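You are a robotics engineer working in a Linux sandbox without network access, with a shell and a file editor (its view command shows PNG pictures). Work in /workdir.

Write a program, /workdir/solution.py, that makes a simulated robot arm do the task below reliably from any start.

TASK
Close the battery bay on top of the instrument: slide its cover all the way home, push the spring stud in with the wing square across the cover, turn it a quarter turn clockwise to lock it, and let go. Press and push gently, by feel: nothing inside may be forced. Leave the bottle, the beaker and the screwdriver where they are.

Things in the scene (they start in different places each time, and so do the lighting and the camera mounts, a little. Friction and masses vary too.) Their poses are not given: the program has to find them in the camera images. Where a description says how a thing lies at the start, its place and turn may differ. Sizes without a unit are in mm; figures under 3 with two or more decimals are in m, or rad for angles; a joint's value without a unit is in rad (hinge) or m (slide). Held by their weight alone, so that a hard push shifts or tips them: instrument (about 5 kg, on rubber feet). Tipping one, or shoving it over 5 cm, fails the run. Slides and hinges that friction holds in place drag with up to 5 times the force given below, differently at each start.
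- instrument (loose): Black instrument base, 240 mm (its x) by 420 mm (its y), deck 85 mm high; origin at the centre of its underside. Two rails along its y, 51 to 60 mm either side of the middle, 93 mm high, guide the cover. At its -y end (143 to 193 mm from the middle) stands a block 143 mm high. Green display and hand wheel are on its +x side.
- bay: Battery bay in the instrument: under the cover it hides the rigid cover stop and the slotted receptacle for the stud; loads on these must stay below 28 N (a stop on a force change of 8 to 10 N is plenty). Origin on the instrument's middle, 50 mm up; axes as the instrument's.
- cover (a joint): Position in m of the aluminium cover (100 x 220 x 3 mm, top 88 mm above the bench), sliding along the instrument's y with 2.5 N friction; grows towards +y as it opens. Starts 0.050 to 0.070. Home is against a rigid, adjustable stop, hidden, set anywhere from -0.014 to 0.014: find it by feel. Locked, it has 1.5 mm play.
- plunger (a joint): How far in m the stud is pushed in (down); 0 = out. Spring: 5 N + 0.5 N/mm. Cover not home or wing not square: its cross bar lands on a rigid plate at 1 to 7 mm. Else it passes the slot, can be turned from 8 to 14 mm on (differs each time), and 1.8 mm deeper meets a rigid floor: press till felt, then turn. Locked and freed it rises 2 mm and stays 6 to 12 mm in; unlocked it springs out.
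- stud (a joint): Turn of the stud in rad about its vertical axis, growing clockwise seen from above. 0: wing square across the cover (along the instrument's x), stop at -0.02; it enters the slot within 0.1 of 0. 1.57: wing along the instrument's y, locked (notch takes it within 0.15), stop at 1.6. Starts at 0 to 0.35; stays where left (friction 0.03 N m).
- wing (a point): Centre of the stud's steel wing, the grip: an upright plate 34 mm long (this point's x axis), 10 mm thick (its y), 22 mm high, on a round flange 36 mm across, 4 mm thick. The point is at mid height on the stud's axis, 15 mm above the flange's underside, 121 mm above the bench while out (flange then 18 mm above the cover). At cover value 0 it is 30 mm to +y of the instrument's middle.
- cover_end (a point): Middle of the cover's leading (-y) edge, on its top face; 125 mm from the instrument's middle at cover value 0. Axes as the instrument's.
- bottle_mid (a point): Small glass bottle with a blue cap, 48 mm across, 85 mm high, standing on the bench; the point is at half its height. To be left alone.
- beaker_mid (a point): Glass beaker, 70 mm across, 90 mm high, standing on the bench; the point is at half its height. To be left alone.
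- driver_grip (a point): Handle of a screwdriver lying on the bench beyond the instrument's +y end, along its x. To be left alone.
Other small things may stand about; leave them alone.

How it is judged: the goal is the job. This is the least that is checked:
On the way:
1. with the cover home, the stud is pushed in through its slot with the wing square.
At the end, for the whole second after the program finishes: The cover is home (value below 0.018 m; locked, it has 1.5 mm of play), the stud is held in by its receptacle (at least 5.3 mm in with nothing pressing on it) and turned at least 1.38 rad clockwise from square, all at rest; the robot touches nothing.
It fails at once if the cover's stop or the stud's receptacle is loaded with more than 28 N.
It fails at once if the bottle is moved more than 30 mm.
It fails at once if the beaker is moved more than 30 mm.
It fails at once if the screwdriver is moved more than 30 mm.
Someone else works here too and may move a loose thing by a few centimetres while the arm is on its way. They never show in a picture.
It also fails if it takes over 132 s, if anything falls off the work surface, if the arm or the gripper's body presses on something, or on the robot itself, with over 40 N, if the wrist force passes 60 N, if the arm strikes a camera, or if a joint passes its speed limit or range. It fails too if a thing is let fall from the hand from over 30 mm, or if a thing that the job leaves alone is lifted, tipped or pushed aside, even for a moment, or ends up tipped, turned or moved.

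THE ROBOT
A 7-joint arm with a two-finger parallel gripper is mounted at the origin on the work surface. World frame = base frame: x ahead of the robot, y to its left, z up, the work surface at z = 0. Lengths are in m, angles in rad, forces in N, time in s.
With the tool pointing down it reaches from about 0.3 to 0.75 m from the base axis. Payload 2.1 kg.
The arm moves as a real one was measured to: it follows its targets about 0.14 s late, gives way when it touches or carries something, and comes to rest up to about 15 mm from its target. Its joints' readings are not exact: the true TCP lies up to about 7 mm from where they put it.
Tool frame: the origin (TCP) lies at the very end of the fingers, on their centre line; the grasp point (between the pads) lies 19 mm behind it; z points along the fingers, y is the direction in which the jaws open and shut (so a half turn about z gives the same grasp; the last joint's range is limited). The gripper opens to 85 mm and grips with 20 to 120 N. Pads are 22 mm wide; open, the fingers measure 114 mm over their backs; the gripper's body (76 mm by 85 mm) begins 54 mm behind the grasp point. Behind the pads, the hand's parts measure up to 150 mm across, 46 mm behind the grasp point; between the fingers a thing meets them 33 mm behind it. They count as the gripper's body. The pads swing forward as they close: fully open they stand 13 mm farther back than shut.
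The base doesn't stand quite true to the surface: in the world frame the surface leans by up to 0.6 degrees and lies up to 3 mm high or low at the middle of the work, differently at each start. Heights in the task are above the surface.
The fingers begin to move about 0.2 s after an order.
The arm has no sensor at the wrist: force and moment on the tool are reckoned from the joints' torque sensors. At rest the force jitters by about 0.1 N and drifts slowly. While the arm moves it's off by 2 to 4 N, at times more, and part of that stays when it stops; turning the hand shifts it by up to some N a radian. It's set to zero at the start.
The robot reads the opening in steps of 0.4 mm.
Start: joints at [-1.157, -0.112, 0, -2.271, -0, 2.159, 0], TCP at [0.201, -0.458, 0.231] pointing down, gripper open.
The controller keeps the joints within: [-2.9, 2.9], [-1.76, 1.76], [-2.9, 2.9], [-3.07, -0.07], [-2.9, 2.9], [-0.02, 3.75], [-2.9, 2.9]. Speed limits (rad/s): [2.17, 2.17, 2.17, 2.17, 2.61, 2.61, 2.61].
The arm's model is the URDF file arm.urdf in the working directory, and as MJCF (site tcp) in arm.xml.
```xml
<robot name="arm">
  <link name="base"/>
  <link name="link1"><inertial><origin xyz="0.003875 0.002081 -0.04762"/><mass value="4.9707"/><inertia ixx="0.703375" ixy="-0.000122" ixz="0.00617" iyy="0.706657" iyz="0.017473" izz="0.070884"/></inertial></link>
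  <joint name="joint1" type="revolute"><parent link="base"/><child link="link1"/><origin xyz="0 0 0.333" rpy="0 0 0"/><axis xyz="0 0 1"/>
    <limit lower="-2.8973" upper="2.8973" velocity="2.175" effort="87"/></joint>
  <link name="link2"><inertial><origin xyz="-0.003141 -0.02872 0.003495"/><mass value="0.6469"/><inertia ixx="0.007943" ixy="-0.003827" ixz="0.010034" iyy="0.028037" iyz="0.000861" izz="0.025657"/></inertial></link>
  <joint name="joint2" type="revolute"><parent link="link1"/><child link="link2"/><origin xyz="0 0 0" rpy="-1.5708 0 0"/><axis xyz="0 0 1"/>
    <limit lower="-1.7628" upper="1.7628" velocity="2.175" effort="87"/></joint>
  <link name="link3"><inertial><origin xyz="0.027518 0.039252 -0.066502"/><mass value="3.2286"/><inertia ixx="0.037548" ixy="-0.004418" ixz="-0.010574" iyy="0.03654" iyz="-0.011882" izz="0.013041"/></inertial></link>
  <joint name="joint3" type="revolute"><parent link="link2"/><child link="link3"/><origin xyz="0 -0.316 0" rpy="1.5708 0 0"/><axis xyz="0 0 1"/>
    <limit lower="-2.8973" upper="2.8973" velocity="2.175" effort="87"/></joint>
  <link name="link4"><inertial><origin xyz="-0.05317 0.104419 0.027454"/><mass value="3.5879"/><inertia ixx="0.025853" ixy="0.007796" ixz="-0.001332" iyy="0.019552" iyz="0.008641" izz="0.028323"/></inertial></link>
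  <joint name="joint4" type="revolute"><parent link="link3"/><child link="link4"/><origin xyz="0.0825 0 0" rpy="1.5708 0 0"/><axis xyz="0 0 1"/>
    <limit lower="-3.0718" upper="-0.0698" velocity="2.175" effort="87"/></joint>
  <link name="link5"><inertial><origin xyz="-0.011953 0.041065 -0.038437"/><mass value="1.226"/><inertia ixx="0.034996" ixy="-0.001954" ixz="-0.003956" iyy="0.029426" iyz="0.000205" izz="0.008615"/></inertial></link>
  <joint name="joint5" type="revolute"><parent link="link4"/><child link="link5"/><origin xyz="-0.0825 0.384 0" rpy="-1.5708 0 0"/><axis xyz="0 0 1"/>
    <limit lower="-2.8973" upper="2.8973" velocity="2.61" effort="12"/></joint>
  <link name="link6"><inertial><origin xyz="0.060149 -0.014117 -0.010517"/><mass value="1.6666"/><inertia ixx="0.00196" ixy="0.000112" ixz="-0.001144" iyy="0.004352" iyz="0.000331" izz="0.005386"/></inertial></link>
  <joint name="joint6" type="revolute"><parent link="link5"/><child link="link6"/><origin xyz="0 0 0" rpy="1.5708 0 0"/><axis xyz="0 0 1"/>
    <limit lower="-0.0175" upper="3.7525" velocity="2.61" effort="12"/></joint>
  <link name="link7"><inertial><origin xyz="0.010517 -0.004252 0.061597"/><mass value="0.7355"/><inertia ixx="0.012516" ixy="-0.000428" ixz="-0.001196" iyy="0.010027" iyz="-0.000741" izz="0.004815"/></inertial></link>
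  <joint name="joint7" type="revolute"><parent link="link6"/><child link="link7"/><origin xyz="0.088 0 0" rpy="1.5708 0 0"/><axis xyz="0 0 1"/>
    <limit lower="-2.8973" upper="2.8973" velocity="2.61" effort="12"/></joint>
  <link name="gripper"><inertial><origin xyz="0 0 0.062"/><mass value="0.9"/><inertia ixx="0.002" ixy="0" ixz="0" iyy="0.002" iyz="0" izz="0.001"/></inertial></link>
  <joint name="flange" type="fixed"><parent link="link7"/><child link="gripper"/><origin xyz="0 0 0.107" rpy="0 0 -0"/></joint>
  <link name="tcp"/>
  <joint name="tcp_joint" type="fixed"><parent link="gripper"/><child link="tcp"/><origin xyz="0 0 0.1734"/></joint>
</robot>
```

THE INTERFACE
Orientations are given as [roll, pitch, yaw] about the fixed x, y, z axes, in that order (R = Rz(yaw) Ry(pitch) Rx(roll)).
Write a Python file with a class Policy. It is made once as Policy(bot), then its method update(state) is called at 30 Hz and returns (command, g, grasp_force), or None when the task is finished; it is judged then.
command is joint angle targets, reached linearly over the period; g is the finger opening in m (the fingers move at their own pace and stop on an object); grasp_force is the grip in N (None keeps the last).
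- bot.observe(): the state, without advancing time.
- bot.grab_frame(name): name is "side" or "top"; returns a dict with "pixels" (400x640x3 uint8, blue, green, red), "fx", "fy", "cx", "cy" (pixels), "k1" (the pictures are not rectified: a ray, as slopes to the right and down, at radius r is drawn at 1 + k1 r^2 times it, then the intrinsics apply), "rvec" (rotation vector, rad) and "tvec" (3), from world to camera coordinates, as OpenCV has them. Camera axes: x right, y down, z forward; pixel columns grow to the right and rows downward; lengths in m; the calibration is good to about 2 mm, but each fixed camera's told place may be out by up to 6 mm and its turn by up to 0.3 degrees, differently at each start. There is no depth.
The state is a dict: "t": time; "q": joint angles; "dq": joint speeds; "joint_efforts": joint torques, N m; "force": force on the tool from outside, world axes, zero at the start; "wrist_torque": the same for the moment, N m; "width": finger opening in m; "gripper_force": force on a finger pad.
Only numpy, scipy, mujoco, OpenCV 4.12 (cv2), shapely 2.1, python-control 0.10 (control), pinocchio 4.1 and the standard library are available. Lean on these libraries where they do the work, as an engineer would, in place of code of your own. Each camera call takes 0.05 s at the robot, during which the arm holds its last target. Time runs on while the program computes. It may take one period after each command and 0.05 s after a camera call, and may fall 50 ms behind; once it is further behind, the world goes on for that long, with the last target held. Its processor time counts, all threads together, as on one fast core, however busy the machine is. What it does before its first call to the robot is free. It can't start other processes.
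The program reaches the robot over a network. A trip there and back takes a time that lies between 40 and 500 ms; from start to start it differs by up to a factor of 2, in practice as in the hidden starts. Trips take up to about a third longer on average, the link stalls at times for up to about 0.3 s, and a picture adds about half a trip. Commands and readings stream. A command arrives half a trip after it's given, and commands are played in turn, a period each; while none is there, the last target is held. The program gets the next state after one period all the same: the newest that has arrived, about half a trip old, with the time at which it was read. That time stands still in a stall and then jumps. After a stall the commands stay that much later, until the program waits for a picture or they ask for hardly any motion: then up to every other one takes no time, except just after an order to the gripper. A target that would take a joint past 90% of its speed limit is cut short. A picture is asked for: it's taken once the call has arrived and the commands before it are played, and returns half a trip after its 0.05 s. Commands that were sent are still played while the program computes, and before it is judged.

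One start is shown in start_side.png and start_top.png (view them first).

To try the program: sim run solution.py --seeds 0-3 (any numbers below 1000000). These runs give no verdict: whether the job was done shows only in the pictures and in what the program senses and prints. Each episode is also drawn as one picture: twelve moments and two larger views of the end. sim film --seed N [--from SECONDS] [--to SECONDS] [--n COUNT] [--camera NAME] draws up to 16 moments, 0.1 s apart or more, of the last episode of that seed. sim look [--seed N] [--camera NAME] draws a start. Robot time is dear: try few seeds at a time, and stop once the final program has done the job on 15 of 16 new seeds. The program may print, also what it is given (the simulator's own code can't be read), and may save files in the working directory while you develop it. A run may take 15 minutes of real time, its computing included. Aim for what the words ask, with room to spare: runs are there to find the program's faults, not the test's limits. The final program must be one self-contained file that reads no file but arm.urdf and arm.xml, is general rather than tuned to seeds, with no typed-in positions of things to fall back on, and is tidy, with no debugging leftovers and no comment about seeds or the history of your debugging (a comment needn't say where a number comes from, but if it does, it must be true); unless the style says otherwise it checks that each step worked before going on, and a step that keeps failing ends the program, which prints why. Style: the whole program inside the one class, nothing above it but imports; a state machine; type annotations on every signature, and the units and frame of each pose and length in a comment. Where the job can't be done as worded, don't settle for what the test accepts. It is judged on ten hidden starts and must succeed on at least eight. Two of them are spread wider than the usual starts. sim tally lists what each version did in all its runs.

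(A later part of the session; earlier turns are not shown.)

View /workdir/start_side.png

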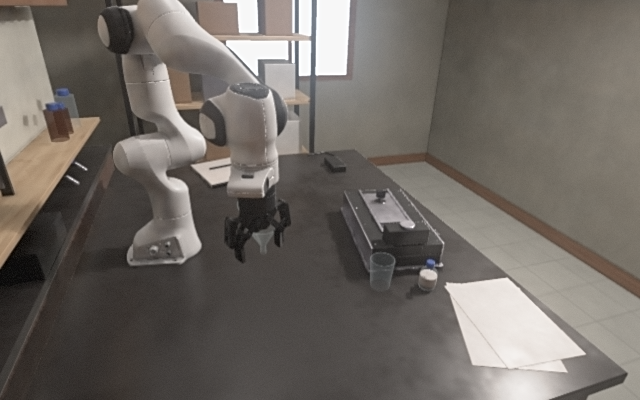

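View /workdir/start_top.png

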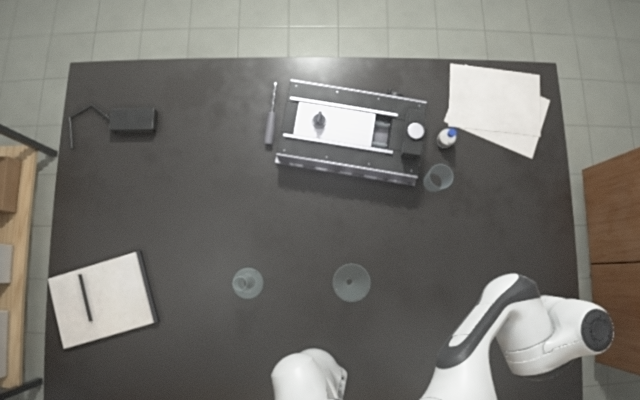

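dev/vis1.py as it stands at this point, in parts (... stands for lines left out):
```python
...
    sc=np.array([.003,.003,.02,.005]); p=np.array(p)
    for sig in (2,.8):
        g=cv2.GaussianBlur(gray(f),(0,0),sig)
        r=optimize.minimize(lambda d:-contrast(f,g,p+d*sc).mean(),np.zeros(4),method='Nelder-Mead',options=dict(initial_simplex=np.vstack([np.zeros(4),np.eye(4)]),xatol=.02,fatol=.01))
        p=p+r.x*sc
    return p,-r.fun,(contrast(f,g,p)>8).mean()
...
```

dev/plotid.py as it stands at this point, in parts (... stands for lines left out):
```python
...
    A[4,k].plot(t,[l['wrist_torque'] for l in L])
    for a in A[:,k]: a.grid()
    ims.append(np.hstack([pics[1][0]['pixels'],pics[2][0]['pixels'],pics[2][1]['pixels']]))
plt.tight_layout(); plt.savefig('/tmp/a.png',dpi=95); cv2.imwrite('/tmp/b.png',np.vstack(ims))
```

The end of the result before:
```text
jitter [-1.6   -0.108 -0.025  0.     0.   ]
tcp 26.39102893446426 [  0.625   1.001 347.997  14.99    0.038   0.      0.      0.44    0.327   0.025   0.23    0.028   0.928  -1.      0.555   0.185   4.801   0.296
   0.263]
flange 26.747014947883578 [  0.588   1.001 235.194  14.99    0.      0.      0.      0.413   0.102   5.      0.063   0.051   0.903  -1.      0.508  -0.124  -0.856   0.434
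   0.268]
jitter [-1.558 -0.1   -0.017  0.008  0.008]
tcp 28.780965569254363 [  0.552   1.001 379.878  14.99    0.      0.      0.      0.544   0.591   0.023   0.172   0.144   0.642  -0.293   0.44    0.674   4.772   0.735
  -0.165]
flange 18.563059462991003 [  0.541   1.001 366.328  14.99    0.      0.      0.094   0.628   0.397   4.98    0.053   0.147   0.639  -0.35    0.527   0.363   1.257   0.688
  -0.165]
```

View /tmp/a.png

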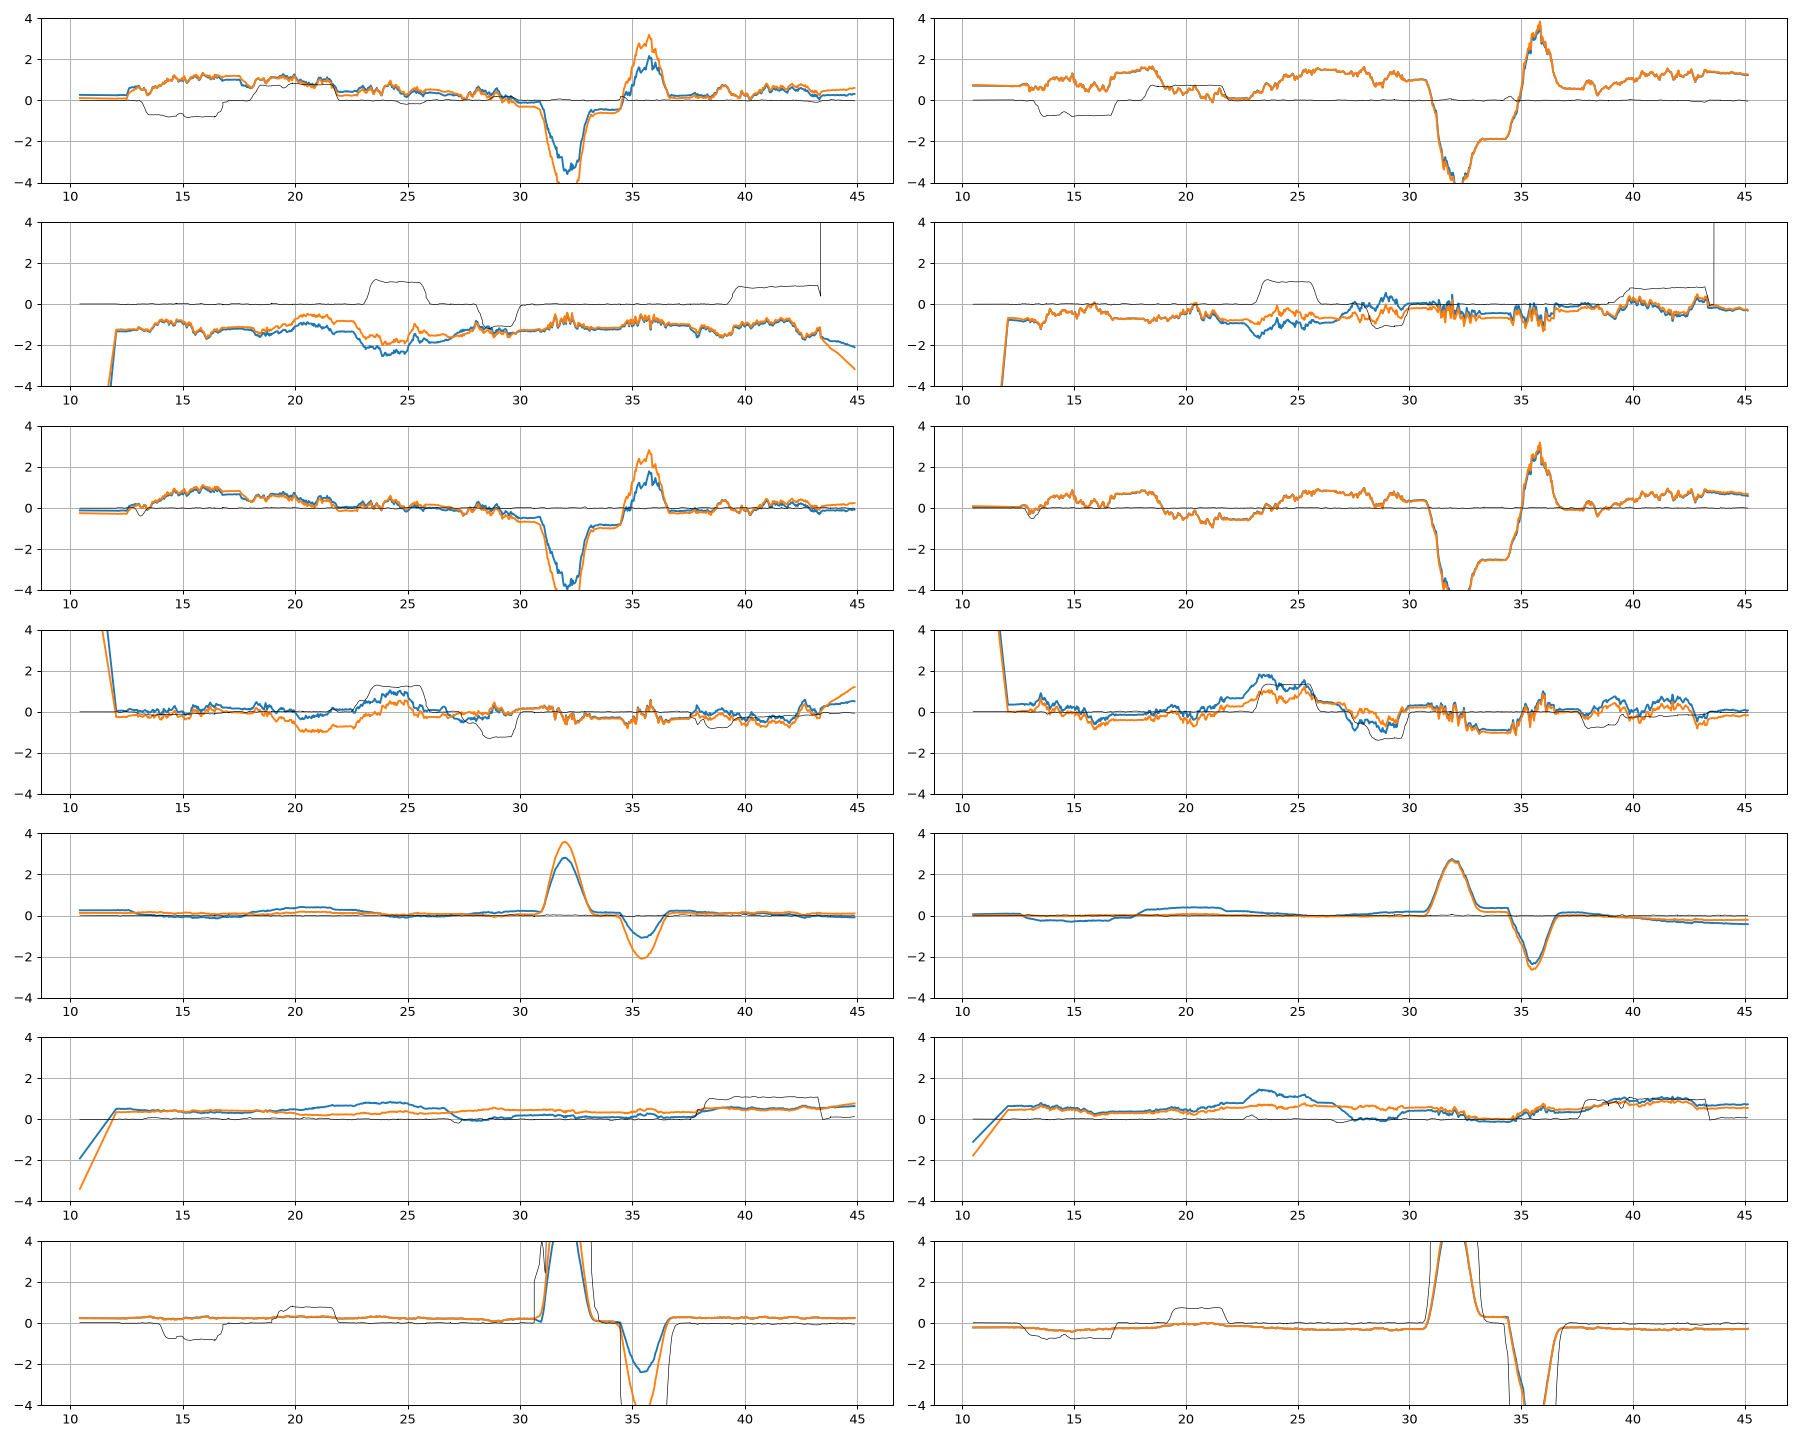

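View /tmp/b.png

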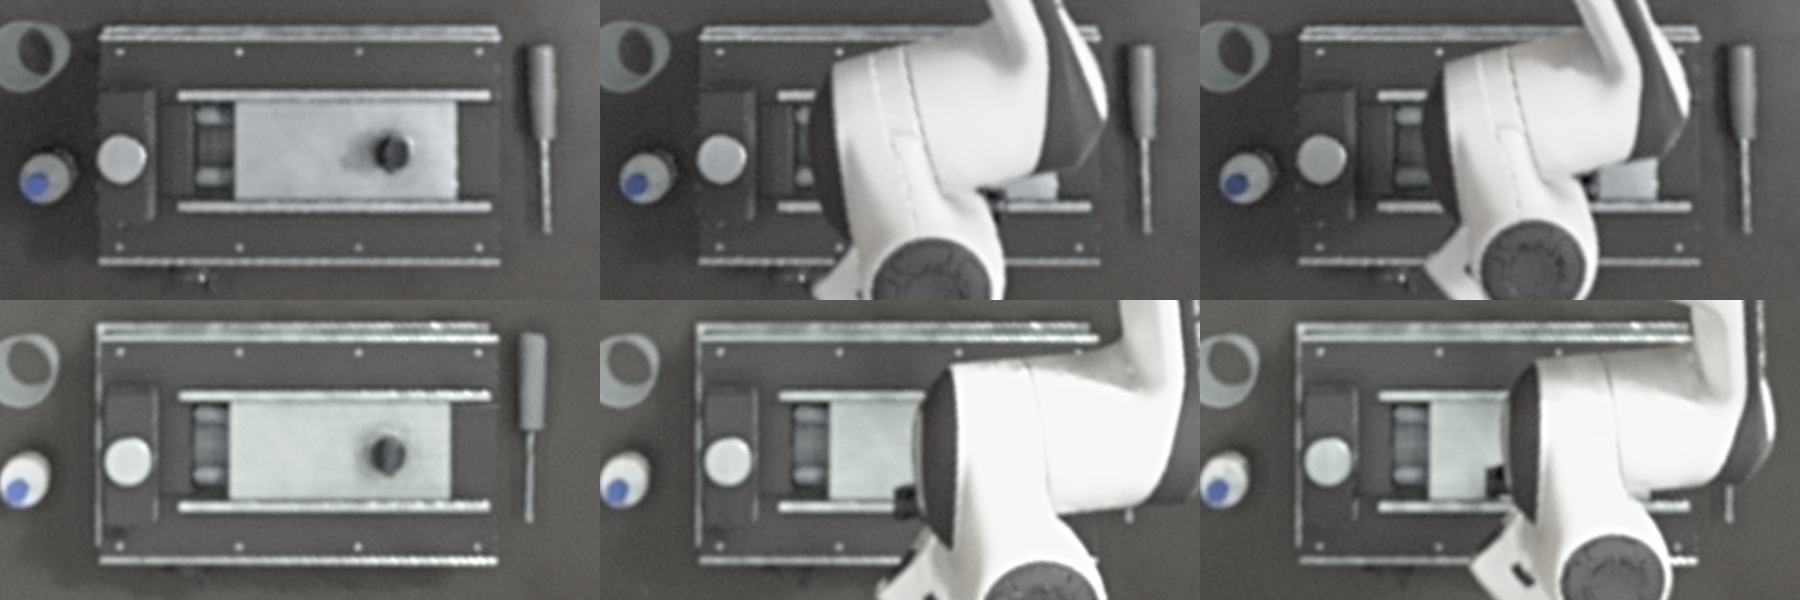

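```bash
cd /workdir; cat > solution.py <<'E'
from collections import Counter
from collections.abc import Callable, Generator
from pathlib import Path
from typing import Any

import cv2
import mujoco
import numpy as np
from scipy import ndimage, optimize
from scipy.spatial.transform import Rotation


class Policy:
    """Closes the battery bay: slides the cover home, presses the stud in and locks it.

    A state machine. Each state is a generator that yields once per control period and
    raises RuntimeError if its check fails; self.states says what follows in either case.

    Units are m, rad, N and s throughout. Frames:
      world       the robot's base frame.
      instrument  origin at the centre of its underside, z up, the cover opens towards +y.
    A hand pose is [x, y, z, tilt about x, tilt about y, yaw] of the TCP in the world frame,
    the tilts counted from pointing straight down. A placement is [x, y, yaw, cover value]:
    the instrument in the world frame, and how far its cover is open along its own y.
    """

    Steps = Generator[None, None, None]

    PERIOD = 1 / 30         # s
    LOOP_DELAY = 0.9        # s, from giving a command to reading its effect, on a slow link
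    DEADLINE = 124.0        # s, leaves time to let go and lift
    MAX_FAILURES = 3        # of any one state

    # Heights above the bench and places along y, m, instrument frame.
    COVER_Z = 0.088
    RAIL_Z = 0.093
    FLANGE_Z = 0.110        # top of the stud's flange while it is out
    GRIP_Z = 0.113          # fingertips while gripping the wing
    HOVER_Z = 0.160         # fingertips clear of the wing
    TRAVEL_Z = 0.235        # fingertips clear of everything on the bench
    RAIL_ENDS_Y = (-0.122, 0.189)
    COVER_ENDS_Y = (-0.125, 0.095)      # at cover value 0
    WING_Y = 0.030                      # at cover value 0
    KNOB_Y = -0.172                     # where the white knob on the block shows from above
    HOME_RANGE = 0.014                  # the stop lies within this of cover value 0

    # The wing and the jaws, m.
    WING_THICKNESS = 0.010
    WING_LENGTH = 0.034
    JAWS_OPEN = 0.078

    # The stud. Turns are clockwise from square, rad; depths are down from out, m.
    SQUARE_TURN = 0.01
    LOCKED_TURN = 1.56
    PLATE_DEPTH = 0.0078    # deeper than this, the cross bar has passed the plate
    FLOOR_DEPTH = 0.019     # the floor is met before this
    HELD_DEPTH = 0.0053     # a locked stud stays in at least this far

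    # Forces, N.
    LIGHT_GRIP = 20.0
    FIRM_GRIP = 60.0
    STOP_RISE = 5.0         # rise without travel that marks something rigid
    HOME_PRELOAD = 3.0      # keeps the cover against its stop
    BUMP = 18.0             # a move through free air has hit something
    COMPLIANCE = 0.0008     # m/s of giving way per N of unwanted force

    def __init__(self, bot: Any) -> None:
        self.bot = bot
        self.model = mujoco.MjModel.from_xml_path(self._model_path())
        self.data = mujoco.MjData(self.model)
        cv2.setNumThreads(1)

        self.reading: dict[str, Any] = bot.observe()
        self.q_command = np.array(self.reading["q"], float)     # rad
        self.aim = self._pose_of(self.q_command, 0.0)           # commanded hand pose
        self.hand = self.aim.copy()                             # measured hand pose
        self.view_pose = self.aim.copy()                        # hand pose out of the camera's way
        self.jaws = float(self.reading["width"])                # commanded opening, m
        self.grip = self.LIGHT_GRIP
        self.tare = np.zeros(3)             # force reading in free air, N, world axes
        self.tare_turned = np.zeros(3)      # the same with the hand turned as when locked

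        self.placement = np.zeros(4)
        self.reference = np.zeros((1, 1))   # overhead picture of the instrument as placed
        self.trust_placement = False        # set once a second full look has agreed with it
        self.square_yaw = 0.0               # hand yaw with the jaws along the rails, rad, world
        self.bench_z = 0.0                  # bench height by the arm's readings, m, world
        self.wing = np.zeros(2)             # stud axis by the arm's readings, m, instrument xy
        self.stud_out_z = 0.0               # TCP height gripping the stud while out, m, world

        # state: (action, next state, state after a failure)
        self.states: dict[str, tuple[Callable[[], Policy.Steps], str, str]] = {
            "look": (self._look, "approach", "look"),
            "approach": (self._approach, "touch_cover", "withdraw"),
            "touch_cover": (self._touch_cover, "centre", "withdraw"),
            "centre": (self._centre, "grip", "withdraw"),
            "grip": (self._grip, "slide", "withdraw"),
            "slide": (self._slide, "press", "back_off"),
            "press": (self._press, "turn", "back_off"),
            "turn": (self._turn, "unload", "back_off"),
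            "unload": (self._unload, "let_go", "back_off"),
            "back_off": (self._back_off, "slide", "withdraw"),
            "withdraw": (self._withdraw, "look", "give_up"),
            "let_go": (self._let_go, "done", "let_go"),
            "give_up": (self._let_go, "done", "done"),
        }
        self.failures: Counter[str] = Counter()
        self._enter("look")

    # ------------------------------------------------------------------ state machine

    def update(self, state: dict[str, Any]) -> tuple[np.ndarray, float, float] | None:
        """Advances the current state by one period."""
        self.reading = state
        self.hand = self._pose_of(state["q"], self.aim[5])
        if state["t"] > self.DEADLINE and self.state not in ("let_go", "give_up", "done"):
            print(f"Giving up: out of time in '{self.state}'.")
            self._enter("give_up")
        while self.state != "done":
            try:
                next(self.steps)
            except StopIteration:
                self._enter(self.states[self.state][1])
            except RuntimeError as fault:
                self._recover(str(fault))
            else:
                self.q_command = self._joints_for(self.aim)
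                return self.q_command, self.jaws, self.grip
        return None

    def _enter(self, state: str) -> None:
        self.state = state
        if state != "done":
            self.steps = self.states[state][0]()

    def _recover(self, reason: str) -> None:
        print(f"'{self.state}' failed at {self.reading['t']:.1f} s: {reason}.")
        self.failures[self.state] += 1
        if self.failures[self.state] >= self.MAX_FAILURES:
            print(f"Giving up: '{self.state}' keeps failing.")
            self._enter("give_up")
        else:
            self._enter(self.states[self.state][2])

    @staticmethod
    def _require(condition: bool, reason: str) -> None:
        if not condition:
            raise RuntimeError(reason)

    # ------------------------------------------------------------------ states

    def _look(self) -> Steps:
        """Finds the instrument and its cover from above."""
        frame = self.bot.grab_frame("top")
        placement = self._locate(frame)
        self.trust_placement = bool(np.all(abs(placement - self.placement)[:3] < (0.003, 0.003, 0.01)))
        self.placement = placement
        self.reference = self._deck_view(frame)
        self.wing = np.array([0.0, self.WING_Y + placement[3]])
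        # Of the two equal grasps, take the one that centres the last joint half way through the turn.
        x, y = self._to_world(np.append(self.wing, 0.0), placement)[:2]
        best_yaw = np.arctan2(y, x) + self.LOCKED_TURN / 2
        self.square_yaw = placement[2] + np.pi * round((best_yaw - placement[2]) / np.pi)
        yield

    def _approach(self) -> Steps:
        """Brings the shut fingers over a bare part of the cover."""
        self.jaws = 0.0
        yield from self._move(self._hand_pose(self._touch_spot(), self.TRAVEL_Z), 0.25)
        yield from self._move(self._hand_pose(self._touch_spot(), self.HOVER_Z), 0.10)
        self._require_in_place()

    def _touch_cover(self) -> Steps:
        """Feels the height of the cover, which neither camera nor arm knows well enough."""
        self.bench_z = 0.0
        yield from self._move(self._hand_pose(self._touch_spot(), self.COVER_Z + 0.020), 0.05)
        yield from self._wait()
        yield from self._zero_force()
        yield from self._feel_for_stop(axis=2, speed=0.008, nearest=0.0, farthest=0.045, limit=14.0)
        self.bench_z = self.hand[2] - self.COVER_Z
        self._require(abs(self.bench_z) < 0.016, "what the fingers met is not at the cover's height")
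        yield from self._move(self._hand_pose(self._touch_spot(), self.HOVER_Z), 0.07, guarded=False)
        self._require_in_place()

    def _centre(self) -> Steps:
        """Finds the stud's axis by pinching the wing, first across (which squares it), then lengthwise."""
        self.jaws = self.JAWS_OPEN
        yield from self._move(self._hand_pose(self.wing, self.HOVER_Z), 0.08)
        yield from self._wait()
        yield from self._zero_force()
        for axis, turn, size in ((1, self.SQUARE_TURN, self.WING_THICKNESS),
                                 (0, self.LOCKED_TURN, self.WING_LENGTH)):
            yield from self._go_exactly(self._hand_pose(self.wing, self.GRIP_Z, turn))
            yield from self._pinch(axis, size, self.LIGHT_GRIP)
            self.wing[axis] = self._hand_xy()[axis]
            yield from self._open_jaws(self.JAWS_OPEN)
        self.tare_turned = self.tare.copy()

    def _grip(self) -> Steps:
        """Takes the wing firmly, centred on the stud's axis."""
        yield from self._go_exactly(self._hand_pose(self.wing, self.GRIP_Z, self.SQUARE_TURN))
        yield from self._pinch(1, self.WING_THICKNESS, self.FIRM_GRIP)
        self.stud_out_z = self.hand[2]

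    def _slide(self) -> Steps:
        """Pushes the cover along the rails until its stop is felt."""
        slack = 0.015       # m, error of the cover value as the arm and the camera reckon it
        opening = self._hand_xy()[1] - self.WING_Y
        yield from self._feel_for_stop(
            axis=1, speed=0.005, nearest=max(opening - self.HOME_RANGE - slack, 0.005),
            farthest=opening + self.HOME_RANGE + slack, limit=20.0, sideways=(0.0, None, 0.0))
        yield from self._relax((0.0, self.HOME_PRELOAD, 0.0))
        self._require_wing_held()

    def _press(self) -> Steps:
        """Pushes the stud through the slot, wing square, until its floor is felt."""
        yield from self._turn_to(self.SQUARE_TURN)
        self._require(abs(self._stud_turn() - self.SQUARE_TURN) < 0.05, "the wing is not square")
        depth = self._stud_depth()
        yield from self._feel_for_stop(
            axis=2, speed=0.006, nearest=0.003, farthest=self.FLOOR_DEPTH - depth, limit=16.0,
            spring=500.0, sideways=(0.0, self.HOME_PRELOAD, None))
        depth = self._stud_depth()
        self._require(depth > self.PLATE_DEPTH, f"the stud met the plate, {depth * 1e3:.1f} mm in")

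    def _turn(self) -> Steps:
        """Turns the pressed stud a quarter turn clockwise."""
        yield from self._turn_to(self.LOCKED_TURN)
        turn = self._stud_turn()
        self._require(turn > self.LOCKED_TURN - 0.08, f"the stud turned only {turn:.2f} rad")
        self._require_wing_held()

    def _unload(self) -> Steps:
        """Eases the push to less than the spring's: only a locked stud stays in."""
        pressed = self._stud_depth()
        self.tare = self.tare_turned.copy()
        yield from self._relax((0.0, 0.0, 0.5), timeout=8.0)
        self._require(self._force()[2] < 4.0, "the push on the stud would not ease")
        depth = self._stud_depth()
        self._require(depth > self.HELD_DEPTH, f"the stud sprang back to {depth * 1e3:.1f} mm")
        print(f"Locked: pressed {pressed * 1e3:.1f} mm, turned {self._stud_turn():.2f} rad, "
              f"stays {depth * 1e3:.1f} mm in.")

    def _back_off(self) -> Steps:
        """Undoes a failed try: wing square, stud out, cover a little open."""
        yield from self._turn_to(self.SQUARE_TURN)
        yield from self._relax((0.0, 0.0, 0.0), timeout=8.0)
        self._require_wing_held()
        self._require(self._stud_depth() < 0.004, "the stud did not come out")
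        start = self._hand_xy()[1]
        while self._hand_xy()[1] < start + 0.010:
            self._require(self._force()[1] > -20.0, "the cover will not open")
            self._give_way((0.0, None, 0.0))
            self._shift_aim(np.array([0.0, 0.008 * self.PERIOD, 0.0]))
            yield
        yield from self._relax((0.0, 0.0, 0.0))
        self.stud_out_z = self.hand[2]

    def _withdraw(self) -> Steps:
        """Clears the overhead camera's view of the instrument."""
        yield from self._let_go()
        above = self.aim.copy()
        above[2] = self.TRAVEL_Z
        yield from self._move(above, 0.15, guarded=False)
        yield from self._move(self.view_pose, 0.30, guarded=False)
        yield from self._wait()
        yield from self._zero_force()

    def _let_go(self) -> Steps:
        """Opens the jaws and lifts the hand clear."""
        yield from self._open_jaws(max(self.jaws, 0.055))
        above = self.aim.copy()
        above[2] = max(above[2], self.HOVER_Z + 0.025)
        yield from self._move(above, 0.06, guarded=False)
        yield from self._wait()
        self._require(self.hand[2] > self.HOVER_Z, "the hand did not come free")

    # ------------------------------------------------------------------ motion and touch

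    def _wait(self, seconds: float = LOOP_DELAY) -> Steps:
        """Holds the command until the readings are this much newer."""
        yield
        until = self.reading["t"] + seconds
        while self.reading["t"] < until:
            yield

    def _move(self, target: np.ndarray, speed: float, guarded: bool = True) -> Steps:
        """Moves the aim smoothly to a hand pose, on an arc about the base, at a mean speed in m/s."""
        turn_rate = 0.9     # rad/s, mean
        ends = np.array([self.aim, target])
        seconds = max(np.linalg.norm(ends[1, :3] - ends[0, :3]) / speed,
                      abs(ends[1, 5] - ends[0, 5]) / turn_rate, 0.25)
        ends[:, 0], ends[:, 1] = np.hypot(ends[:, 0], ends[:, 1]), np.arctan2(ends[:, 1], ends[:, 0])
        for u in np.linspace(0, 1, round(seconds / self.PERIOD) + 1)[1:]:
            radius, bearing, *rest = ends[0] + (ends[1] - ends[0]) * u * u * (3 - 2 * u)
            self.aim = np.array([radius * np.cos(bearing), radius * np.sin(bearing), *rest])
            yield
            self._require(not guarded or np.linalg.norm(self._force()) < self.BUMP,
                          "the hand bumped into something")

    def _go_exactly(self, target: np.ndarray) -> Steps:
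        """Moves to a hand pose in free air, then trims away the error that joint friction leaves."""
        tolerance = np.array([0.002, 0.002, 0.0015, 0.025, 0.025, 0.025])     # m and rad, world
        pose = self.aim + target - self.hand
        for _ in range(4):
            yield from self._move(pose, 0.035)
            yield from self._wait()
            self._require(self._force()[2] < 7.0, "the fingers landed on something")
            error = target - self.hand
            if np.all(abs(error) < tolerance):
                break
            pose = self.aim + error
        self._require(np.all(abs(error) < 3 * tolerance), "the hand did not reach the wing")
        yield from self._zero_force()

    def _turn_to(self, turn: float) -> Steps:
        """Turns the held wing about the TCP to a stud angle in rad, leaving the push as it is."""
        for _ in range(3):
            error = turn - self._stud_turn()
            if abs(error) < 0.02:
                return
            steps = round(max(abs(error) / 0.5, 0.25) / self.PERIOD)
            lag = 0.6       # rad, a hand this far behind its aim is jammed
            for yaw in np.linspace(self.aim[5], self.aim[5] - error, steps + 1)[1:]:
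                self._require(abs(yaw - self.hand[5]) < lag, "the stud will not turn")
                self.aim[5] = yaw
                yield
            yield from self._wait()

    def _zero_force(self) -> Steps:
        """Takes the present force reading, at rest in free air, as zero."""
        samples = []
        for _ in range(5):
            samples.append(self.reading["force"])
            yield
        self.tare = np.mean(samples, axis=0)

    def _pinch(self, axis: int, size: float, grip: float) -> Steps:
        """Shuts the jaws slowly along an instrument axis on a size in m, the arm giving way to centre them."""
        wanted = [None, None, None]
        wanted[axis] = 0.0
        self.grip = grip
        while self.jaws > 0.0:
            speed = 0.10 if self.jaws > size + 0.035 else 0.03      # m/s
            self.jaws = max(self.jaws - speed * self.PERIOD, 0.0) if self.jaws > size - 0.004 else 0.0
            self._give_way(tuple(wanted))
            yield
        yield from self._relax(tuple(wanted))
        width = self.reading["width"]
        self._require(abs(width - size) < 0.004, f"the jaws shut to {width * 1e3:.1f} mm, not on the wing")

    def _open_jaws(self, width: float) -> Steps:
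        """Opens the jaws to a width in m."""
        self.jaws = width
        until = self.reading["t"] + 3.0
        while self.reading["width"] < width - 0.008:
            self._require(self.reading["t"] < until, "the jaws did not open")
            yield

    def _give_way(self, wanted: tuple[float | None, ...]) -> float:
        """Nudges the aim towards wanted forces on the hand (N, instrument axes; None: keep still).

        Returns the largest force error, N.
        """
        error = np.nan_to_num(self._force() - np.array(wanted, float))
        self._shift_aim(np.clip(self.COMPLIANCE * error, -0.008, 0.008) * self.PERIOD)
        return float(abs(error).max())

    def _relax(self, wanted: tuple[float | None, ...], timeout: float = 4.0) -> Steps:
        """Gives way until the forces on the hand are as wanted (N, instrument axes)."""
        start = self.reading["t"]
        while self.reading["t"] < start + timeout:
            if self._give_way(wanted) < 1.5 and self.reading["t"] > start + self.LOOP_DELAY:
                return
            yield

    def _feel_for_stop(self, axis: int, speed: float, nearest: float, farthest: float, limit: float,
                       spring: float = 0.0, sideways: tuple[float | None, ...] = (None, None, None)) -> Steps:
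        """Creeps down an instrument axis at a speed in m/s until the force rises without travel.

        The stop is expected between nearest and farthest, m from here. The push may not pass limit, N,
        plus what a spring of the given rate, N/m, takes up. The other axes give way as in _give_way.
        """
        still = 0.001       # m, less travel than this is none
        direction = -np.eye(3)[axis]
        start = self._hand_xyz()[axis]
        travels: list[float] = []
        forces: list[float] = []
        while True:
            travel = start - self._hand_xyz()[axis]
            travels.append(travel)
            forces.append(self._force()[axis])
            force = np.median(forces[-3:])
            since = int(np.argmax(np.array(travels) > travel - still))
            before = np.median(forces[max(since - 5, 0):since + 1])
            if travel > nearest and force - before > self.STOP_RISE:
                yield from self._wait()
                if start - self._hand_xyz()[axis] < travel + 1.5 * still:
                    return
                continue
            self._require(force < limit + spring * travel, f"blocked after {travel * 1e3:.1f} mm")
            self._require(travel < farthest, f"nothing felt within {farthest * 1e3:.0f} mm")
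            pace = 2 * speed if travel < nearest - 0.012 else speed
            self._give_way(sideways)
            self._shift_aim(direction * pace * self.PERIOD)
            yield

    def _require_wing_held(self) -> None:
        self._require(abs(self.reading["width"] - self.WING_THICKNESS) < 0.004, "the wing slipped")

    # ------------------------------------------------------------------ frames and kinematics

    @staticmethod
    def _model_path() -> str:
        path = Path("arm.xml")
        return str(path if path.exists() else Path(__file__).with_name("arm.xml"))

    @staticmethod
    def _about_z(yaw: float) -> np.ndarray:
        c, s = np.cos(yaw), np.sin(yaw)
        return np.array([[c, -s, 0.0], [s, c, 0.0], [0.0, 0.0, 1.0]])

    def _to_world(self, points: np.ndarray, placement: np.ndarray) -> np.ndarray:
        """Points in m, from the instrument frame to the world frame."""
        return points @ self._about_z(placement[2]).T + (placement[0], placement[1], 0.0)

    def _hand_pose(self, xy: np.ndarray, height: float, turn: float = 0.0) -> np.ndarray:
        """Hand pose over xy (m, instrument frame), at a height above the bench (m) and a stud angle (rad)."""
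        position = self._to_world(np.append(xy, height + self.bench_z), self.placement)
        return np.array([*position, 0.0, 0.0, self.square_yaw - turn])

    def _touch_spot(self) -> np.ndarray:
        """A place on the cover well clear of the stud, m, instrument xy."""
        return np.array([0.0, self.WING_Y + self.placement[3] - 0.065])

    def _hand_xyz(self) -> np.ndarray:
        """Measured TCP, m, instrument frame."""
        return (self.hand[:3] - (*self.placement[:2], 0.0)) @ self._about_z(self.placement[2])

    def _hand_xy(self) -> np.ndarray:
        return self._hand_xyz()[:2]

    def _force(self) -> np.ndarray:
        """Force on the hand from outside, N, instrument axes."""
        return (self.reading["force"] - self.tare) @ self._about_z(self.placement[2])

    def _shift_aim(self, shift: np.ndarray) -> None:
        """Shifts the aim by a vector in m, instrument axes."""
        self.aim[:3] += self._about_z(self.placement[2]) @ shift

    def _stud_turn(self) -> float:
        """Angle of the held stud, rad, clockwise from square."""
        return self.square_yaw - self.hand[5]

    def _stud_depth(self) -> float:
        """How far the held stud is in, m."""
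        return self.stud_out_z - self.hand[2]

    def _forward(self, q: np.ndarray) -> tuple[np.ndarray, np.ndarray]:
        """TCP position (m) and rotation matrix in the world frame, for joint angles in rad."""
        self.data.qpos[:] = q
        mujoco.mj_kinematics(self.model, self.data)
        site = self.data.site("tcp")
        return site.xpos.copy(), site.xmat.reshape(3, 3).copy()

    def _pose_of(self, q: np.ndarray, near_yaw: float) -> np.ndarray:
        """Hand pose for joint angles in rad, its yaw unwrapped to lie close to near_yaw."""
        position, rotation = self._forward(q)
        yaw = np.arctan2(rotation[1, 0], rotation[0, 0])
        yaw += 2 * np.pi * round((near_yaw - yaw) / (2 * np.pi))
        return np.array([*position, rotation[1, 2], -rotation[0, 2], yaw])

    def _joints_for(self, pose: np.ndarray) -> np.ndarray:
        """Joint angles in rad for a hand pose, by damped least squares; joint 3 stays put."""
        wanted = Rotation.from_rotvec([*pose[3:5], 0.0]) * Rotation.from_euler("xyz", [np.pi, 0.0, pose[5]])
        q, jacobian = self.q_command.copy(), np.zeros((6, 7))
        for _ in range(4):
            position, rotation = self._forward(q)
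            mujoco.mj_comPos(self.model, self.data)
            mujoco.mj_jacSite(self.model, self.data, jacobian[:3], jacobian[3:], self.model.site("tcp").id)
            jacobian[:, 2] = 0.0
            error = np.append(pose[:3] - position, (wanted * Rotation.from_matrix(rotation.T)).as_rotvec())
            q += jacobian.T @ np.linalg.solve(jacobian @ jacobian.T + 4e-4 * np.eye(6), error)
        step = 1.7 * self.PERIOD        # rad, within every joint's speed limit
        q = np.clip(q, self.q_command - step, self.q_command + step)
        return np.clip(q, self.model.jnt_range[:, 0] + 0.05, self.model.jnt_range[:, 1] - 0.05)

    # ------------------------------------------------------------------ vision

    @staticmethod
    def _grey(frame: dict[str, Any], blur: float) -> np.ndarray:
        """The picture in grey, blurred by so many pixels."""
        grey = cv2.cvtColor(frame["pixels"], cv2.COLOR_BGR2GRAY).astype(np.float32)
        return cv2.GaussianBlur(grey, (0, 0), blur)

    def _sample(self, frame: dict[str, Any], grey: np.ndarray, points: np.ndarray,
                placement: np.ndarray) -> np.ndarray:
        """Brightness at points given in m, instrument frame."""
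        seen = self._to_world(points, placement) @ cv2.Rodrigues(frame["rvec"])[0].T + frame["tvec"]
        slopes = seen[..., :2] / seen[..., 2:]
        slopes *= 1 + frame["k1"] * (slopes ** 2).sum(axis=-1, keepdims=True)
        rows, columns = slopes[..., 1] * frame["fy"] + frame["cy"], slopes[..., 0] * frame["fx"] + frame["cx"]
        return ndimage.map_coordinates(grey, [rows, columns], order=1, mode="nearest")

    def _plan_view(self, frame: dict[str, Any], placement: np.ndarray, half: tuple[int, int],
                   cell: float) -> np.ndarray:
        """The plane of the rails about a placement: rows along x, columns along y, cells of a size in m."""
        x, y = np.mgrid[-half[0]:half[0] + 1, -half[1]:half[1] + 1] * cell
        points = np.stack([x, y, np.full_like(x, self.RAIL_Z)], axis=-1)
        return self._sample(frame, self._grey(frame, 0.7), points, placement)

    def _rough_placements(self, frame: dict[str, Any]) -> list[np.ndarray]:
        """Best matches of the instrument's bright parts anywhere in reach, one for each way round."""
        cell, half, ahead = 0.005, 130, 0.5     # m; cells; m along world x to the middle of the search
        cover = 0.05                            # m, cover value drawn in the template
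        x, y = np.mgrid[-117:118, -202:203] * 0.001     # m, instrument frame
        bright = (abs(x) < 0.05) & (y - cover > self.COVER_ENDS_Y[0]) & (y - cover < self.COVER_ENDS_Y[1])
        bright &= np.hypot(x, y - cover - self.WING_Y) > 0.018
        bright |= (abs(x) > 0.051) & (abs(x) < 0.06) & (y > self.RAIL_ENDS_Y[0]) & (y < self.RAIL_ENDS_Y[1])
        bright |= (abs(abs(x) - 0.111) < 0.002) | (np.hypot(x, y - self.KNOB_Y) < 0.022)
        template = cv2.resize(bright.astype(np.float32), (81, 47), interpolation=cv2.INTER_AREA)
        bench = self._plan_view(frame, np.array([ahead, 0.0, 0.0]), (half, half), cell)

        matches = []
        for degrees in range(-180, 180, 4):
            warp = cv2.getRotationMatrix2D((half, half), degrees, 1.0)
            turned = cv2.warpAffine(bench, warp, bench.shape, flags=cv2.INTER_LINEAR | cv2.WARP_INVERSE_MAP)
            _, score, _, corner = cv2.minMaxLoc(cv2.matchTemplate(turned, template, cv2.TM_CCOEFF_NORMED))
            column, row = warp @ (corner[0] + template.shape[1] // 2, corner[1] + template.shape[0] // 2, 1)
            matches.append([score, ahead + (row - half) * cell, (column - half) * cell, np.radians(degrees), cover])
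        best = max(matches)
        reverse = max(match for match in matches if np.cos(match[3] - best[3]) < 0)
        return [np.array(best[1:]), np.array(reverse[1:])]

    def _edge_probes(self) -> tuple[np.ndarray, np.ndarray]:
        """Point pairs, bright side then dark side, astride the metal edges (m, instrument frame, cover at 0).

        Also returns, for each pair, how it moves with the cover value.
        """
        edges = []      # (from xy, to xy, height, direction to the dark side, probes, on the cover)
        for side, rail_end, cover_end in zip((-1, 1), self.RAIL_ENDS_Y, self.COVER_ENDS_Y):
            edges += [((side * 0.060, -0.115), (side * 0.060, 0.180), self.RAIL_Z, (side, 0), 40, 0),
                      ((side * 0.109, -0.190), (side * 0.109, 0.190), 0.086, (-side, 0), 25, 0),
                      ((-0.054, rail_end), (-0.057, rail_end), self.RAIL_Z, (0, side), 4, 0),
                      ((0.054, rail_end), (0.057, rail_end), self.RAIL_Z, (0, side), 4, 0),
                      ((-0.040, cover_end), (0.040, cover_end), self.COVER_Z, (0, side), 20, 1)]
        pairs, slides = [], []
        for start, end, height, normal, count, on_cover in edges:
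            line, across = np.linspace((*start, height), (*end, height), count), 0.002 * np.array([*normal, 0])
            pairs.append([line - across, line + across])
            slides.append(np.tile([0.0, on_cover, 0.0], (count, 1)))
        return np.concatenate(pairs, axis=1), np.concatenate(slides)

    def _locate(self, frame: dict[str, Any]) -> np.ndarray:
        """The placement whose edges fit the picture, with a dark stud and a white knob where they belong."""
        pairs, slides = self._edge_probes()
        soft, sharp = self._grey(frame, 2.0), self._grey(frame, 0.8)
        scale = np.array([0.003, 0.003, 0.02, 0.005])       # search step in each part of a placement

        def contrast(placement: np.ndarray, grey: np.ndarray) -> np.ndarray:
            return np.subtract(*self._sample(frame, grey, pairs + slides * placement[3], placement))

        def refine(start: np.ndarray, grey: np.ndarray) -> np.ndarray:
            simplex = np.vstack([np.zeros(4), np.eye(4)])
            fit = optimize.minimize(lambda step: -contrast(start + step * scale, grey).mean(), np.zeros(4),
                                    method="Nelder-Mead", options={"initial_simplex": simplex, "xatol": 0.02})
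            return start + fit.x * scale

        for rough in self._rough_placements(frame):
            along = np.array([-np.sin(rough[2]), np.cos(rough[2]), 0.0, 0.0])
            starts = [np.append((rough + along * shift)[:3], cover)
                      for shift in np.arange(-0.04, 0.08, 0.006) for cover in np.arange(-0.015, 0.09, 0.007)]
            placement = refine(refine(max(starts, key=lambda p: contrast(p, soft).mean()), soft), sharp)
            stud_y = self.WING_Y + placement[3]
            stud, cover, knob, deck = self._sample(frame, soft, np.array(
                [[0.0, stud_y, self.FLANGE_Z], [0.0, stud_y - 0.09, self.COVER_Z],
                 [0.0, -0.168, 0.148], [0.085, 0.0, 0.085]]), placement)
            midway = (cover + deck) / 2
            if np.mean(contrast(placement, sharp) > 8) > 0.7 and knob > midway and stud < 0.8 * cover:
                return placement
        raise RuntimeError("the instrument is not to be seen")

    def _deck_view(self, frame: dict[str, Any]) -> np.ndarray:
        """The instrument as placed, from above, in cells of 2 mm."""
        return self._plan_view(frame, self.placement, (80, 125), 0.002)

    def _require_in_place(self) -> None:
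        """Checks that landmarks which the arm leaves visible are still where they were."""
        if self.trust_placement:
            return
        view = self._deck_view(self.bot.grab_frame("top"))
        landmarks = [(0.0, self.KNOB_Y)]        # m, instrument xy: the knob, the rails' ends, the corners
        landmarks += [(x, y) for x in (-0.055, 0.055) for y in self.RAIL_ENDS_Y]
        landmarks += [(x, y) for x in (-0.105, 0.105) for y in (-0.19, 0.19)]
        unmoved = 0
        for x, y in landmarks:
            centre, size, margin = (125 + y / 0.002, 80 + x / 0.002), 25, 6     # cells
            patch = cv2.getRectSubPix(self.reference, (size, size), centre)
            window = cv2.getRectSubPix(view, (size + 2 * margin,) * 2, centre)
            _, score, _, corner = cv2.minMaxLoc(cv2.matchTemplate(window, patch, cv2.TM_CCOEFF_NORMED))
            unmoved += score > 0.85 and np.abs(np.subtract(corner, margin)).max() <= 1
        self._require(unmoved >= 3, "the instrument is not seen where it was")
E
cat > dev/trace.py <<'E'
import sys, pickle, time, numpy as np
sys.path.insert(0,'/workdir')
import solution
class Policy(solution.Policy):
    def __init__(s,bot):
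        s.log=[]; s.pics=[]; s.name='/workdir/dev/data/t%d.pkl'%time.time_ns()
        class B:
            def observe(_): return bot.observe()
            def grab_frame(_,n):
                f=bot.grab_frame(n); s.pics.append(f); return f
        super().__init__(B())
    def _enter(s,st):
        print(f"{s.reading['t']:.1f} {st}",end='; '); super()._enter(st)
    def update(s,st):
        r=super().update(st)
        s.log.append(dict(t=st['t'],state=s.state,p=s._hand_xyz(),aim=(s.aim[:3]-(*s.placement[:2],0))@s._about_z(s.placement[2]),f=s._force(),hand=s.hand,turn=s._stud_turn(),aturn=s.square_yaw-s.aim[5],w=st['width'],g=s.jaws,gf=st['gripper_force'],m=st['wrist_torque'],q=st['q']))
        if r is None:
            print('\n',s.placement.round(4),'bench',round(s.bench_z,4),'wing err',(s.wing-[0,.03+s.placement[3]]).round(4),s.name[-12:])
            pickle.dump((s.log,s.pics,s.placement),open(s.name,'wb'))
        return r
E
cat > dev/plot.py <<'E'
import sys,glob,pickle,numpy as np
import matplotlib; matplotlib.use('Agg'); import matplotlib.pyplot as plt
fs=sorted(glob.glob('dev/data/t*.pkl')); fs=fs[-int(sys.argv[1]):] if len(sys.argv[1])<3 else [f for f in fs if any(a in f for a in sys.argv[1:])]
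fig,A=plt.subplots(6,len(fs),figsize=(20,15),squeeze=False,sharex='col')
for k,fn in enumerate(fs):
    L=pickle.load(open(fn,'rb'))[0]; L=[l for l in L if l['t']>5]; g=lambda n:np.array([l[n] for l in L]); t=g('t')
    for j,lim in enumerate([(-25,25),(-10,110),(65,135)]):
        A[j,k].plot(t,g('p')[:,j]*1e3,t,g('aim')[:,j]*1e3); A[j,k].set_ylim(*lim)
    A[3,k].plot(t,g('f')); A[4,k].plot(t,g('w')*1e3,t,g('g')*1e3,t,g('gf'),t,g('turn')*50); A[5,k].plot(t,g('hand')[:,3:5],t,g('aturn')-g('turn')); A[5,k].set_ylim(-.1,.1)
    for i in range(1,len(L)):
        if L[i]['state']!=L[i-1]['state']:
            for a in A[:,k]: a.axvline(t[i],c='k',lw=.6)
            A[0,k].text(t[i],20,L[i]['state'])
    for a in A[:,k]: a.grid()
plt.tight_layout(); plt.savefig('/tmp/a.png',dpi=100)
E
sim run dev/trace.py --seeds 2-3; python dev/plot.py 2
```

View /tmp/a.png

```text
seed 2: ran (91.87 s, 0.17 s of it while the program computed)
  peaks (forces smoothed over 0.04 s; joint_speed as a share of its limit): {'wrist_N': 23.57, 'joint_speed': 0.51}
  printed:
    0.0 look; 0.7 approach; 3.3 touch_cover; 12.2 centre; 36.1 grip; 42.8 slide; 64.5 press; 74.4 turn; 78.5 unload; Locked: pressed 16.7 mm, turned 1.56 rad, stays 12.3 mm in.
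    86.5 let_go; 90.0 done; 
     [ 0.4572 -0.0836 -0.3782  0.0606] bench 0.0008 wing err [-0.0075 -0.0009] 97186665.pkl
seed 3: ran (86.79 s, 0.17 s of it while the program computed)
  peaks (forces smoothed over 0.04 s; joint_speed as a share of its limit): {'wrist_N': 21.79, 'joint_speed': 0.51}
  printed:
    0.0 look; 0.6 approach; 2.9 touch_cover; 11.9 centre; 34.5 grip; 41.2 slide; 59.2 press; 68.4 turn; 73.9 unload; Locked: pressed 15.1 mm, turned 1.57 rad, stays 10.7 mm in.
    81.9 let_go; 85.1 done; 
     [ 0.4593 -0.1829  0.1845  0.0507] bench -0.0013 wing err [0.0009 0.0066] 97211357.pkl
seed 2 drawn, picture: /workdir/pics/film_8_2.png
seed 3 drawn, picture: /workdir/pics/film_8_3.png
2 run
```

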